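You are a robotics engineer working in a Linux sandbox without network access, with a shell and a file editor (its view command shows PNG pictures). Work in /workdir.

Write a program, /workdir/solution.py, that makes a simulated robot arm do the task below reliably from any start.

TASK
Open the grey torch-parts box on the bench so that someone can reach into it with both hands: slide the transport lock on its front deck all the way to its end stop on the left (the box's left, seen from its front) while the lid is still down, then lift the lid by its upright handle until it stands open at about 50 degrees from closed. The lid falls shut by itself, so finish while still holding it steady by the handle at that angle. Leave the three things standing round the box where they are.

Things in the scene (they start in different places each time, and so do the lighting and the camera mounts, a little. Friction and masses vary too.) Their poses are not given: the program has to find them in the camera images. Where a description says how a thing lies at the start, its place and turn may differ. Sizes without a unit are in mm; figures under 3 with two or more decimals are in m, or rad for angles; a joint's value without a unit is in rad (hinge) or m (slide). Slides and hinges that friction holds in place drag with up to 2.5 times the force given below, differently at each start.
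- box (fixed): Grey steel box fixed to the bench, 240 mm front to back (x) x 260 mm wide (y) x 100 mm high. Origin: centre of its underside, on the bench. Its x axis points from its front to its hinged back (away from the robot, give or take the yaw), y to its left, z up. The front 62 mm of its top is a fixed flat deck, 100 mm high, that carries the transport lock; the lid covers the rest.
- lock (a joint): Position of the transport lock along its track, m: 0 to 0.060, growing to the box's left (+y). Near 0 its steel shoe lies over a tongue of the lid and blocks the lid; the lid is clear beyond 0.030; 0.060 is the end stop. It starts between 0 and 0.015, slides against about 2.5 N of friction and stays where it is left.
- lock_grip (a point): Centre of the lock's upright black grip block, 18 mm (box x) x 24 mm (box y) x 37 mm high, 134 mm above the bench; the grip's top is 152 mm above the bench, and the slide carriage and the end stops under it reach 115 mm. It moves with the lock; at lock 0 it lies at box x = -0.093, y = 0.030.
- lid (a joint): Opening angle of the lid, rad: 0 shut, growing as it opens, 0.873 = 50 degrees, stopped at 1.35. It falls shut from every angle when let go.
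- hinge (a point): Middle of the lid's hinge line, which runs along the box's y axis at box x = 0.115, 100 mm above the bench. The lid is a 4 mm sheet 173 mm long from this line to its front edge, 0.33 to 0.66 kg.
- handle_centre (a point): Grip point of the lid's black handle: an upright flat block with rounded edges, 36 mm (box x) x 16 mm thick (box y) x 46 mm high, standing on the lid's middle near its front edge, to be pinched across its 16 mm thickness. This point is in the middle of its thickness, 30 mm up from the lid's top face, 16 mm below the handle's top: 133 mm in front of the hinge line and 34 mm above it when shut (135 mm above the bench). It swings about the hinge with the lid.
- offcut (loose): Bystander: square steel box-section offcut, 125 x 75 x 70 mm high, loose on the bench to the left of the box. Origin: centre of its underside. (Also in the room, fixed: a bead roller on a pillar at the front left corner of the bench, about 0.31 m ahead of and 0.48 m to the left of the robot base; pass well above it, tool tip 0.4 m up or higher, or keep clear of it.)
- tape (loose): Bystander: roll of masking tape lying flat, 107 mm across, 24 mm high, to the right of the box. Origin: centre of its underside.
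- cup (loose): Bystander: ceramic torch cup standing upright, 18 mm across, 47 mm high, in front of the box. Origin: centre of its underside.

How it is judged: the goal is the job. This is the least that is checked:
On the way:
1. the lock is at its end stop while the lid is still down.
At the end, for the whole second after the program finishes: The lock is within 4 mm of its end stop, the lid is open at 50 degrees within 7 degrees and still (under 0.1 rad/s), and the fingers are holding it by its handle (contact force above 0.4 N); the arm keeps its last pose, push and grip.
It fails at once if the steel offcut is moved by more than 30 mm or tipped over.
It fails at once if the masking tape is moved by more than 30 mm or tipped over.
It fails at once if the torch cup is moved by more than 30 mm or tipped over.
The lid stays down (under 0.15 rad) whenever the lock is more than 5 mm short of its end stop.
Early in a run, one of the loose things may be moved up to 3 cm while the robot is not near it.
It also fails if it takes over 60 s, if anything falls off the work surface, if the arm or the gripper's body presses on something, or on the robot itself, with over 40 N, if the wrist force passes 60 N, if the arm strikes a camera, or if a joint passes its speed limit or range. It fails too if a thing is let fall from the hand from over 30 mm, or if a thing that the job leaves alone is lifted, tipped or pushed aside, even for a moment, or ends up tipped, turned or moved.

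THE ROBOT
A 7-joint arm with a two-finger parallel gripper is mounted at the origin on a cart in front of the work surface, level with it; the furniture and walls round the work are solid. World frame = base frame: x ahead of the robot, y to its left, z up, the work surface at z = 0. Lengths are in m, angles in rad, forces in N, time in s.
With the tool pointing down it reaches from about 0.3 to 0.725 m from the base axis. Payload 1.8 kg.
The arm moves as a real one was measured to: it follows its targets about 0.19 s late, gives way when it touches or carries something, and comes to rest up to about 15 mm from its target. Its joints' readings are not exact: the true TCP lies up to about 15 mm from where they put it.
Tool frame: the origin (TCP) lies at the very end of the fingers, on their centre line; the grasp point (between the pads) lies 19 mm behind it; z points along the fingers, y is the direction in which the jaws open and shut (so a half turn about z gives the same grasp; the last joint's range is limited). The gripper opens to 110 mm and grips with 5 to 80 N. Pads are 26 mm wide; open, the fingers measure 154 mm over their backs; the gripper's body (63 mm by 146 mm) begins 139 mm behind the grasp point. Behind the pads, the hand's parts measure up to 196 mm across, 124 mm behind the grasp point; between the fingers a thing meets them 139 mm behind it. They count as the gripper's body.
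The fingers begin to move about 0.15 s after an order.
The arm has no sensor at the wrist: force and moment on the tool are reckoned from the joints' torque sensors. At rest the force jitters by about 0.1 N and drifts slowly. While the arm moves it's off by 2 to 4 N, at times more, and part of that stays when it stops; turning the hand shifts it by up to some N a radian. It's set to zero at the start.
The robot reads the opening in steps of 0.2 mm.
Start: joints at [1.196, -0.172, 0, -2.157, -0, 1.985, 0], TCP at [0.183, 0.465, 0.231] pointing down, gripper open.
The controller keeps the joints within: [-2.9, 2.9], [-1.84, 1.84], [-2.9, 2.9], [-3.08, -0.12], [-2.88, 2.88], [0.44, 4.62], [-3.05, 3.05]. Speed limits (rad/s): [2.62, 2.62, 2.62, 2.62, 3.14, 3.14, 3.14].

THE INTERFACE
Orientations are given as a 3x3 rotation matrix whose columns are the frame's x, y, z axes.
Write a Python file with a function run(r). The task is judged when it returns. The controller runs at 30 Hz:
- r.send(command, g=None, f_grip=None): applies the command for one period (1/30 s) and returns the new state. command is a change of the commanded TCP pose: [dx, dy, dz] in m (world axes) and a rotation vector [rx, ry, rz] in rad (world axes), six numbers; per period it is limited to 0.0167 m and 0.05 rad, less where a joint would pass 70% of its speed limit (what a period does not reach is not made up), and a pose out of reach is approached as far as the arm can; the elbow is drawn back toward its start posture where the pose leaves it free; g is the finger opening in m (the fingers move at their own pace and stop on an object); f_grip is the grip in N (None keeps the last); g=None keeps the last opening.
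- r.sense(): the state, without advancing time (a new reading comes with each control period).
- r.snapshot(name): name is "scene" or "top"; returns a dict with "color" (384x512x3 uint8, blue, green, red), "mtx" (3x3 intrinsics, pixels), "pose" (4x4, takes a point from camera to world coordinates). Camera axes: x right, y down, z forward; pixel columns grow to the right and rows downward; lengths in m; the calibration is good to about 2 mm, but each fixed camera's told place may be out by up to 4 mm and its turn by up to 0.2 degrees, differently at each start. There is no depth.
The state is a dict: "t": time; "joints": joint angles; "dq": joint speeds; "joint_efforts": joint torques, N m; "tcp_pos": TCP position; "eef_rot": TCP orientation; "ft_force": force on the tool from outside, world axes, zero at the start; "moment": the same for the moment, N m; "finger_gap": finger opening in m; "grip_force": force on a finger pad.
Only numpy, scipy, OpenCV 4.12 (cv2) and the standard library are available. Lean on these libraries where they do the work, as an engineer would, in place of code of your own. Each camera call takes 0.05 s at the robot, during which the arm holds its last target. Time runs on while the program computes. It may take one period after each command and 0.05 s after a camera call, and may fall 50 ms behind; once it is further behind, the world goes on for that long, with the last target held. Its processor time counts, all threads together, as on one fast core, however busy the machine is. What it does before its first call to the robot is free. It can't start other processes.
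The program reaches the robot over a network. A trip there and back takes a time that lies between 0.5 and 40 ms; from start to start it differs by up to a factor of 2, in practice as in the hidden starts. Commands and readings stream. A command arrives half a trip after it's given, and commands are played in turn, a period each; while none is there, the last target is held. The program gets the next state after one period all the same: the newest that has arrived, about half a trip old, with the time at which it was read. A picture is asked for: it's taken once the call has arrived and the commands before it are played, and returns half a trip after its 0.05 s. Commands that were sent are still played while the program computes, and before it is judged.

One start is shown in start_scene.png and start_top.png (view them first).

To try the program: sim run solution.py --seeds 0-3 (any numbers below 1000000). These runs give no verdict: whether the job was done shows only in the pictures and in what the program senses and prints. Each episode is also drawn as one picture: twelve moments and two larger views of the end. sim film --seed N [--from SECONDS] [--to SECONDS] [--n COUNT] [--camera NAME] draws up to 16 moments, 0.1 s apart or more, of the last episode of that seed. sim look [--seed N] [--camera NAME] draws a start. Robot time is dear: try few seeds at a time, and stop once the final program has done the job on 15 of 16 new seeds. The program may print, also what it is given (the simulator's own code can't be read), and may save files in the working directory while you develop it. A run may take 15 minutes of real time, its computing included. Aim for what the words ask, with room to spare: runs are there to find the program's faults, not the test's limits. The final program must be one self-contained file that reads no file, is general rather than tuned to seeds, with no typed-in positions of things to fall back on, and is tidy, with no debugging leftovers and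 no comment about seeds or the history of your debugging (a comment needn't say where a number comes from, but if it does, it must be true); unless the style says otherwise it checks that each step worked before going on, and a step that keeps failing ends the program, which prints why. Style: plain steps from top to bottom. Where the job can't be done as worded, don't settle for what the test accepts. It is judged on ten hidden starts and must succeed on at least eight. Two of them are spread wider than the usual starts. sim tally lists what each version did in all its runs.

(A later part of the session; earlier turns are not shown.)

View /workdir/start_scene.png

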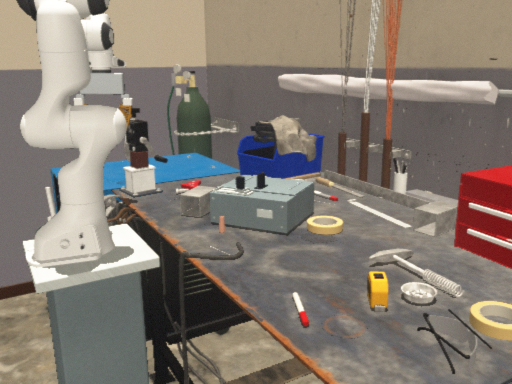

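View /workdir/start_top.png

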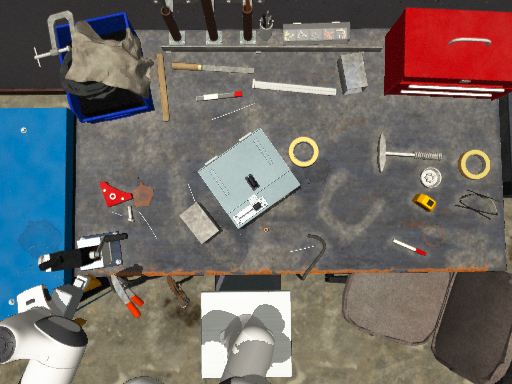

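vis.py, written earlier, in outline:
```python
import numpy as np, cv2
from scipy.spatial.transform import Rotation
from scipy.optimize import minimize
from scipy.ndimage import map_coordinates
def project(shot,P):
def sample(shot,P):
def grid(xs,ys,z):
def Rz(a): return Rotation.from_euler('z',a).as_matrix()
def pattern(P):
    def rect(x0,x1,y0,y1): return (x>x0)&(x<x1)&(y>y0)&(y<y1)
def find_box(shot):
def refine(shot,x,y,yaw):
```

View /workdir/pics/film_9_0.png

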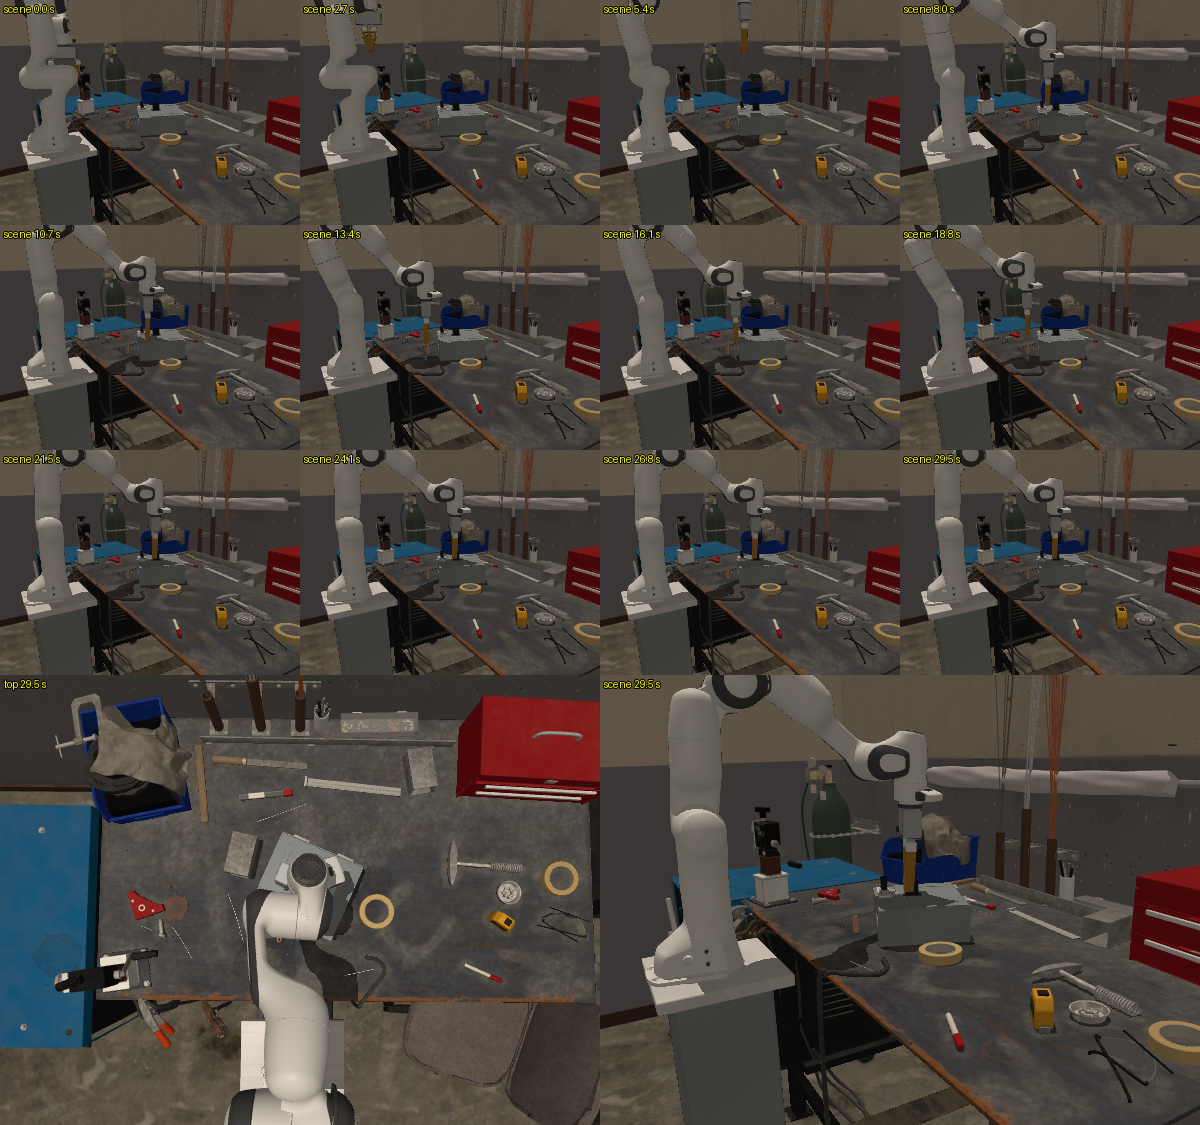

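```bash
cd /workdir; cat > p2.py <<'E'
import pickle,numpy as np,sys
from vis import *
x,y,yaw,log,s1,s2=pickle.load(open('data/e1.pkl','rb'))
cv2.imwrite('z.png',cv2.hconcat([cv2.resize(s['color'][100:250,190:320],None,fx=7,fy=7,interpolation=cv2.INTER_CUBIC) for s in(s1,s2)]))
E
python3 p2.py; sim film --help
```

View /workdir/z.png

```text
usage: sim film [-h] [--seed SEED] [--from START] [--to STOP] [--n N]
                [--camera CAMERA]

options:
  -h, --help       show this help message and exit
  --seed SEED
  --from START
  --to STOP
  --n N
  --camera CAMERA
```

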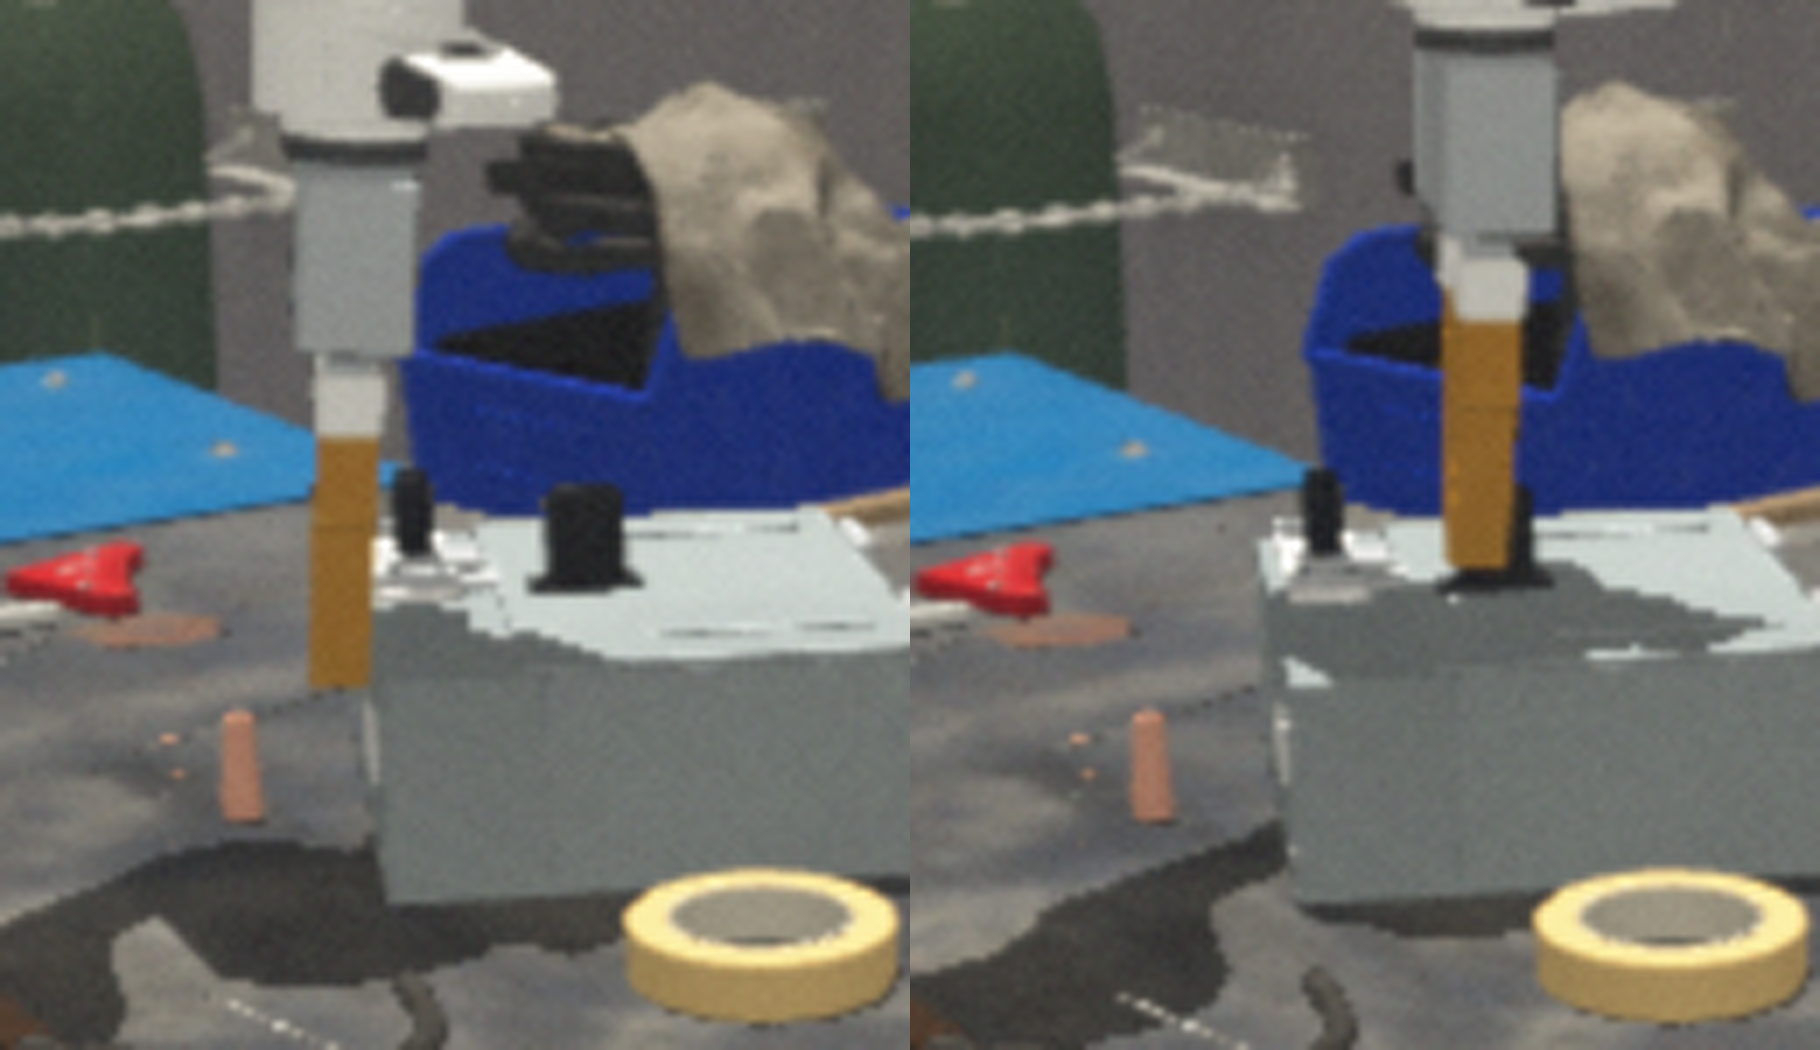

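```bash
cd /workdir; cat > solution.py <<'E'
"""Unlock the torch-parts box and hold its lid open at 50 degrees.

The top camera finds the box. The fingers then touch it in three directions, which takes out
the errors of the camera and of the joint readings. All motion is planned in the box's frame:
x from front to back, y to its left, z up. Units are m, rad, N and s.
"""
import cv2
import numpy as np
from scipy.ndimage import gaussian_filter1d, uniform_filter1d
from scipy.optimize import least_squares
from scipy.spatial.transform import Rotation

X, Y, Z = np.eye(3)

# The box, in its own frame.
HALF_DEPTH, HALF_WIDTH = 0.120, 0.130
LID_TOP = 0.104
HINGE = np.array([0.115, 0.0, 0.100])
HANDLE = np.array([-0.018, 0.0, 0.135])
HANDLE_THICKNESS = 0.016
LOCK_X, LOCK_Y, LOCK_TOP = -0.093, 0.030, 0.152
LOCK_WIDTH, LOCK_TRAVEL = 0.024, 0.060
OPEN_ANGLE = np.radians(50)

# The robot.
RATE = 30
PAD_WIDTH = 0.026
PAD_SETBACK = 0.019           # from the fingertips to the grasp point
DOWN = np.diag([1.0, -1.0, -1.0])   # fingers down, jaws along the box's y

# The plan.
TRANSIT_Z = 0.43              # above the bead roller
HOVER_Z = 0.180               # fingertips above the handle and the lock grip
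PINCH_Z = 0.126               # fingertips beside them, above the lock's carriage
PROBE_Y = -0.050              # a bare strip of the box, right of the handle
PROBE_RANGE = 0.030           # the furthest a surface may lie from where it is expected
OPENING = 0.070
TOUCH_FORCE = 4.0
BLOCKED_FORCE = 12.0
END_STOP_FORCE = 12.0         # about twice the lock's greatest friction
TRIES = 3


class StepFailed(Exception):
    """A step did not have the effect it should have."""


def turn(axis, angle):
    return Rotation.from_rotvec(axis * angle).as_matrix()


def eased(seconds):
    """Fractions from 0 to 1, one per period, starting and ending at rest."""
    count = max(int(seconds * RATE), 8)
    return 0.5 - 0.5 * np.cos(np.pi * np.arange(1, count + 1) / count)


def attempt(step, *args):
    """Run a step, repeating it if it fails."""
    for _ in range(TRIES):
        try:
            return step(*args)
        except StepFailed as failure:
            reason = f"{step.__name__}: {failure}"
            print(reason)
    raise StepFailed(f"failed {TRIES} times at {reason}")


# ---------------------------------------------------------------- seeing

def plane(xs, ys, z):
    x, y = np.meshgrid(xs, ys, indexing="ij")
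    return np.dstack([x, y, np.full_like(x, z)])


def brightness(shot, points):
    """The picture's grey value at each point of a 2-D array of world points."""
    pixels = (points - shot["pose"][:3, 3]) @ shot["pose"][:3, :3] @ shot["mtx"].T
    pixels = (pixels[..., :2] / pixels[..., 2:]).astype(np.float32)
    grey = cv2.cvtColor(shot["color"], cv2.COLOR_BGR2GRAY).astype(np.float32)
    return cv2.remap(grey, pixels, None, cv2.INTER_LINEAR, borderMode=cv2.BORDER_REPLICATE)


def box_template(points):
    """The box from above at these box-frame points: relative brightness, and a mask."""
    def inside(x0, x1, y0, y1):
        x, y = points[..., 0], points[..., 1]
        return (x0 < x) & (x < x1) & (y0 < y) & (y < y1)

    template = inside(-HALF_DEPTH, HALF_DEPTH, -HALF_WIDTH, HALF_WIDTH).astype(np.float32)
    template[inside(-0.113, -0.073, 0.0, 0.125)] = 1.4       # lock track
    template[inside(-0.102, -0.084, 0.025, 0.050)] = -0.6    # lock grip
    template[inside(-0.042, 0.006, -0.012, 0.012)] = -0.6    # handle and its foot
    return template, inside(-0.14, 0.14, -0.15, 0.15).astype(np.float32)


def match_box(shot):
    """Search the bench for the box's template; returns (score, x, y, yaw)."""
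    cell, half = 0.004, 45
    xs, ys = np.arange(0.2, 1.0, cell), np.arange(-0.5, 0.5, cell)
    bench = brightness(shot, plane(xs, ys, LID_TOP))
    span = cell * np.arange(-half, half + 1)
    matches = []
    for yaw in np.radians(np.arange(-90, 91, 3)):
        template, mask = box_template(plane(span, span, 0.0) @ turn(Z, yaw))
        scores = cv2.matchTemplate(bench, template, cv2.TM_CCOEFF_NORMED, mask=mask)
        _, score, _, (column, row) = cv2.minMaxLoc(np.nan_to_num(scores, posinf=0.0))
        matches.append((score, xs[row + half], ys[column + half], yaw))
    return max(matches)


def fit_outline(shot, x, y, yaw):
    """Refine a box pose on the four edges of its top; returns (x, y, yaw) and the misfit."""
    rim, normals = [], []
    for normal in (X, Y, -X, -Y):
        for along in np.linspace(-0.87, 0.87, 30):
            side = (normal + along * np.cross(Z, normal)) * [HALF_DEPTH, HALF_WIDTH, 0.0]
            rim.append(side + LID_TOP * Z)
            normals.append(normal)
    rim, normals = np.array(rim), np.array(normals)
    across = np.linspace(-0.012, 0.012, 25)[:, None]
    lines = (rim[:, None] + normals[:, None] * across) @ turn(Z, yaw).T + [x, y, 0.0]
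    slopes = gaussian_filter1d(brightness(shot, lines), 1.5, axis=1, order=1, mode="nearest")
    edges = lines[np.arange(len(lines)), slopes.argmin(axis=1)]

    def misfit(pose):
        return (((edges - [pose[0], pose[1], 0.0]) @ turn(Z, pose[2]) - rim) * normals).sum(axis=1)

    fit = least_squares(misfit, [x, y, yaw], loss="soft_l1", f_scale=0.001)
    return fit.x, np.median(np.abs(fit.fun))


def find_box(r):
    """Returns the box's origin and axes in the world, and the lock grip's y on the box."""
    shot = r.snapshot("top")
    score, *rough = match_box(shot)
    (x, y, yaw), misfit = fit_outline(shot, *rough)
    if score < 0.55 or misfit > 0.003:
        raise StepFailed(f"no box seen (match {score:.2f}, outline off by {misfit:.4f} m)")
    origin, axes = np.array([x, y, 0.0]), turn(Z, yaw)

    ys = np.arange(0.005, 0.115, 0.001)
    track = plane(LOCK_X + np.linspace(-0.006, 0.006, 7), ys, LOCK_TOP) @ axes.T + origin
    shade = uniform_filter1d(brightness(shot, track).mean(axis=0), round(LOCK_WIDTH / 0.001))
    if shade.min() > 0.7 * shade.max():
        raise StepFailed("no lock grip seen on the track")
    return origin, axes, ys[shade.argmin()]


# ---------------------------------------------------------------- moving

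class Arm:
    """The arm, read and commanded in the box's frame."""

    def __init__(self, r, origin, axes):
        self.r, self.origin, self.axes = r, origin.copy(), axes
        self.state = r.sense()
        self.target, self.target_rot = self.tip, self.rot

    @property
    def tip(self):
        return (self.state["tcp_pos"] - self.origin) @ self.axes

    @property
    def rot(self):
        return self.axes.T @ self.state["eef_rot"]

    @property
    def grasp_point(self):
        return self.tip - PAD_SETBACK * self.rot[:, 2]

    @property
    def force(self):
        return self.state["ft_force"] @ self.axes

    def send(self, target, rot, opening=None, grip=None):
        spin = Rotation.from_matrix(rot @ self.target_rot.T).as_rotvec()
        change = np.r_[self.axes @ (target - self.target), self.axes @ spin]
        self.state = self.r.send(change, opening, grip)
        self.target, self.target_rot = target, rot

    def wait(self, seconds, opening=None, grip=None):
        for _ in range(round(seconds * RATE)):
            self.send(self.target, self.target_rot, opening, grip)

    def move(self, goal, rot=None, speed=0.25, turn_speed=0.7, opening=None, guarded=False):
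        """Move in a straight line. A guarded move fails if something is in the way."""
        start, start_rot, start_force = self.target, self.target_rot, self.force
        shift = np.asarray(goal) - start
        spin = Rotation.from_matrix((start_rot if rot is None else rot) @ start_rot.T).as_rotvec()
        seconds = np.pi / 2 * max(np.linalg.norm(shift) / speed, np.linalg.norm(spin) / turn_speed)
        for part in eased(seconds):
            self.send(start + part * shift, turn(spin, part) @ start_rot, opening)
            if guarded and np.linalg.norm(self.force - start_force) > BLOCKED_FORCE:
                raise StepFailed("the fingers met something on the way")

    def settle(self, goal, tolerance):
        """Trim the target until the fingertips, which sag and stick, are at the goal."""
        self.wait(0.3)
        for _ in range(int(1.5 * RATE)):
            error = goal - self.tip
            if np.linalg.norm(error) < tolerance:
                return
            self.send(self.target + 0.08 * np.clip(error, -0.008, 0.008), self.target_rot)
        if np.linalg.norm(goal - self.tip) > 3 * tolerance:
            raise StepFailed(f"the arm stopped {np.linalg.norm(goal - self.tip):.3f} m off")

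    def push(self, direction, distance, force, speed):
        """Advance until the push has grown by this force; fails past this distance."""
        start, start_force = self.tip, self.force
        while (start_force - self.force) @ direction < force:
            if (self.tip - start) @ direction > distance:
                raise StepFailed("met nothing within reach")
            if (self.target - self.tip) @ direction > 0.08:
                raise StepFailed("the arm does not follow")
            self.send(self.target + direction * speed / RATE, self.target_rot)
        self.wait(0.2)

    def calibrate(self, axis, value):
        """Shift the box's frame along an axis so that the fingertips now read this value."""
        shift = (self.tip @ axis - value) * axis
        if np.linalg.norm(shift) > PROBE_RANGE:
            raise StepFailed(f"contact {np.linalg.norm(shift):.3f} m from where it was expected")
        self.origin += self.axes @ shift
        self.target = self.target - shift

    def rise(self):
        """Withdraw straight up to above everything on the box."""
        self.move(np.r_[self.tip[:2], HOVER_Z])
        self.wait(0.1)

    def release(self):
        """Open the fingers and stop pushing."""
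        held_at = self.tip
        self.wait(0.3, opening=OPENING)
        self.move(held_at)
        self.wait(0.1)

    def holds(self, thickness):
        return abs(self.state["finger_gap"] - thickness) < 0.004 and self.state["grip_force"] > 5

    def pinch(self, tip, rot, thickness, grip):
        """Come down over an upright block and close on it; backs off if that fails."""
        above = np.r_[tip[:2], HOVER_Z]
        self.move(above, rot, opening=OPENING)
        self.settle(above, 0.006)
        try:
            self.move(tip + 0.003 * Z, speed=0.10, guarded=True)
            self.settle(tip, 0.003)
            self.wait(0.7, opening=0.0, grip=grip)
            if not self.holds(thickness):
                raise StepFailed(f"the fingers closed to {self.state['finger_gap']:.4f} m")
        except StepFailed:
            self.release()
            self.rise()
            raise


# ---------------------------------------------------------------- the steps

def come_over_box(arm):
    arm.move(np.r_[arm.tip[:2], TRANSIT_Z], speed=0.35, opening=0.0)
    arm.wait(0.2)
    if arm.tip[2] < TRANSIT_Z - 0.03:
        raise StepFailed("the arm did not rise above the bead roller")
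    arm.move([HANDLE[0], PROBE_Y, TRANSIT_Z], DOWN, speed=0.40, turn_speed=1.0)


def touch_lid(arm):
    """Fix the box's height by touching the lid beside the handle."""
    start = np.array([HANDLE[0], PROBE_Y, LID_TOP + PROBE_RANGE])
    arm.move(start, speed=0.30)
    arm.settle(start, 0.006)
    arm.push(-Z, 2 * PROBE_RANGE, TOUCH_FORCE, speed=0.025)
    arm.calibrate(Z, LID_TOP)


def touch_front(arm):
    """Fix the box's x by touching the top of its front wall, well above the cup."""
    contact_x = -HALF_DEPTH - PAD_WIDTH / 2
    start = np.array([contact_x - PROBE_RANGE, PROBE_Y, 0.088])
    clear_z = LID_TOP + 0.030
    arm.move(np.r_[arm.tip[:2], clear_z])
    arm.move(np.r_[start[:2], clear_z])
    arm.wait(0.2)
    arm.move(start, speed=0.12, guarded=True)
    arm.settle(start, 0.006)
    arm.push(X, 2 * PROBE_RANGE, TOUCH_FORCE, speed=0.030)
    arm.calibrate(X, contact_x)
    arm.move(arm.tip - 0.015 * X)
    arm.rise()


def touch_handle(arm):
    """Fix the box's y by pinching the handle, which centres the hand on it."""
    arm.pinch(np.r_[HANDLE[:2], PINCH_Z], DOWN, HANDLE_THICKNESS, grip=20)
    try:
        arm.calibrate(Y, HANDLE[1])
    finally:
        arm.release()
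        arm.rise()


def slide_lock(arm, r_unused=None):
    pass


def lid_angle(point, shut_point):
    """How far a point on the lid has swung about the hinge from where it lay when shut."""
    now, shut = point - HINGE, shut_point - HINGE
    return np.arctan2(now[2], -now[0]) - np.arctan2(shut[2], -shut[0])
E
python3 - <<'E'
s=open('/workdir/solution.py').read()
s=s[:s.index('def slide_lock')]+'''def slide_lock(arm, lock_y):
    """Pinch the lock's grip and push it left until it stands against its end stop."""
    arm.pinch(np.array([LOCK_X, lock_y, PINCH_Z]), DOWN, LOCK_WIDTH, grip=20)
    try:
        for tried in range(TRIES):
            arm.push(Y, LOCK_TRAVEL + 0.015, TOUCH_FORCE if tried else END_STOP_FORCE, speed=0.040)
            short = LOCK_Y + LOCK_TRAVEL - arm.tip[1]
            if short < 0.003 and arm.holds(LOCK_WIDTH):
                return short
        raise StepFailed(f"the lock stands {short:.4f} m short of its end stop")
    finally:
        arm.release()
        arm.rise()


def grasp_handle(arm):
    """Pinch the handle with the hand leaning toward the robot.

    The hand turns with the lid, so the further away the box is, the more it must lean at
    first for the open lid to be within reach.
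    """
    lean = np.radians(np.interp(np.hypot(*arm.origin[:2]), [0.48, 0.64], [25, 45]))
    rot = turn(Y, -lean) @ DOWN
    grasp_point = HANDLE + 0.004 * Z      # keeps the leaning fingertips off the handle's foot
    arm.pinch(grasp_point + PAD_SETBACK * rot[:, 2], rot, HANDLE_THICKNESS, grip=40)


def lift_lid(arm):
    """Swing the hand about the hinge, make up for the arm's sag and hold; returns the angle."""
    shut = arm.grasp_point - HINGE
    start, start_rot = arm.tip, arm.target_rot

    def angle():
        if not arm.holds(HANDLE_THICKNESS):
            raise StepFailed("the handle slipped out of the fingers")
        now = arm.grasp_point - HINGE
        return np.arctan2(now[2], -now[0]) - np.arctan2(shut[2], -shut[0])

    arm.move(start)
    for planned in OPEN_ANGLE * eased(4.5):
        swing = turn(Y, planned)
        arm.send(HINGE + swing @ (start - HINGE), swing @ start_rot)
        if planned - angle() > np.radians(20):
            raise StepFailed("the lid does not follow")
    arm.wait(0.4)

    tangent = np.cross(Y, turn(Y, OPEN_ANGLE) @ shut)
    for _ in range(3 * RATE):
        error = OPEN_ANGLE - angle()
        if abs(error) < np.radians(0.7):
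            break
        arm.send(arm.target + 0.06 * error * tangent, arm.target_rot)
    arm.wait(0.7)

    before = angle()
    arm.wait(0.5)
    if abs(angle() - OPEN_ANGLE) > np.radians(4) or abs(angle() - before) > 0.02:
        raise StepFailed(f"the lid is not steady at its angle: {np.degrees(angle()):.1f} degrees")
    return angle()


def run(r):
    try:
        origin, axes, lock_y = attempt(find_box, r)
        arm = Arm(r, origin, axes)
        attempt(come_over_box, arm)
        attempt(touch_lid, arm)
        attempt(touch_front, arm)
        attempt(touch_handle, arm)
        short = attempt(slide_lock, arm, lock_y)
        print(f"Lock at its end stop ({-1000 * short:+.1f} mm from the expected place).")
        attempt(grasp_handle, arm)
        angle = lift_lid(arm)
        print(f"Holding the lid open at {np.degrees(angle):.1f} degrees.")
    except StepFailed as failure:
        print(f"Stopped: {failure}")
'''
open('/workdir/solution.py','w').write(s)
E
cat > devtail.py <<'E'

import pickle,time
_run=run
def run(r):
    import inspect
    log=[];shots={};arms=[]
    _send=Arm.send
    def send(self,*a,**k):
        _send(self,*a,**k)
        if not arms: arms.append((self,self.origin.copy()))
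        log.append((tag[0],self.target,self.tip,self.force,self.target_rot,self.rot,self.state))
    Arm.send=send
    tag=['']
    G=globals()
    for n in('come_over_box','touch_lid','touch_front','touch_handle','slide_lock','grasp_handle','lift_lid'):
        def wrap(f,n=n):
            def g(*a):
                tag[0]=n
                if n=='lift_lid': shots['grasp']=r.snapshot('scene')
                return f(*a)
            g.__name__=n;return g
        G[n]=wrap(G[n])
    shots['top0']=r.snapshot('top');shots['scene0']=r.snapshot('scene')
    _run(r)
    a,o=arms[0]
    tag[0]='end';a.wait(1.0)
    shots['top1']=r.snapshot('top');shots['scene1']=r.snapshot('scene')
    np.set_printoptions(precision=1,suppress=True)
    name='%03d_%03d'%(o[0]*1e3,o[1]*1e3+500)
    print(name,'box',o*1e3,'yaw %.0f'%np.degrees(np.arctan2(a.axes[1,0],a.axes[0,0])),'offset',(a.origin-o)@a.axes*1e3)
    pickle.dump((o,a.origin,a.axes,log,shots),open('/workdir/data/run_%s.pkl'%name,'wb'))
E
cat solution.py devtail.py > dev.py; sim run dev.py --seeds 0-1
cat > p3.py <<'E'
import pickle,numpy as np,sys
from scipy.spatial.transform import Rotation
np.set_printoptions(precision=1,suppress=True,floatmode='fixed',linewidth=200)
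o,o2,B,log,shots=pickle.load(open(sys.argv[1],'rb'));n=int(sys.argv[2])
for i,(tag,t,p,f,R,Rm,s) in enumerate(log):
    if i%n==0 and (len(sys.argv)<4 or tag in sys.argv[3:]): print(tag[:11],'%.2f'%s['t'],t*1e3,p*1e3,f,np.degrees(Rotation.from_matrix(Rm@R.T).as_rotvec()),'%.1f %.1f'%(s['finger_gap']*1e3,s['grip_force']))
E
```

```text
seed 0: ran (39.19 s, 0.24 s of it while the program computed)
  peaks (forces smoothed over 0.04 s; joint_speed as a share of its limit): {'wrist_N': 14.66, 'joint_speed': 0.36}
  printed:
    Lock at its end stop (+2.7 mm from the expected place).
    Holding the lid open at 49.5 degrees.
    561_460 box [561.5 -39.6   0. ] yaw -24 offset [ 6.9 -3.5  5.4]
seed 1: ran (39.13 s, 0.28 s of it while the program computed)
  peaks (forces smoothed over 0.04 s; joint_speed as a share of its limit): {'wrist_N': 15.58, 'joint_speed': 0.51}
  printed:
    Lock at its end stop (+1.8 mm from the expected place).
    Holding the lid open at 49.6 degrees.
    601_558 box [601.6  58.1   0. ] yaw 25 offset [  5.3 -12.6   5.7]
seed 0 drawn, picture: /workdir/pics/film_11_0.png
seed 1 drawn, picture: /workdir/pics/film_11_1.png
2 run
```

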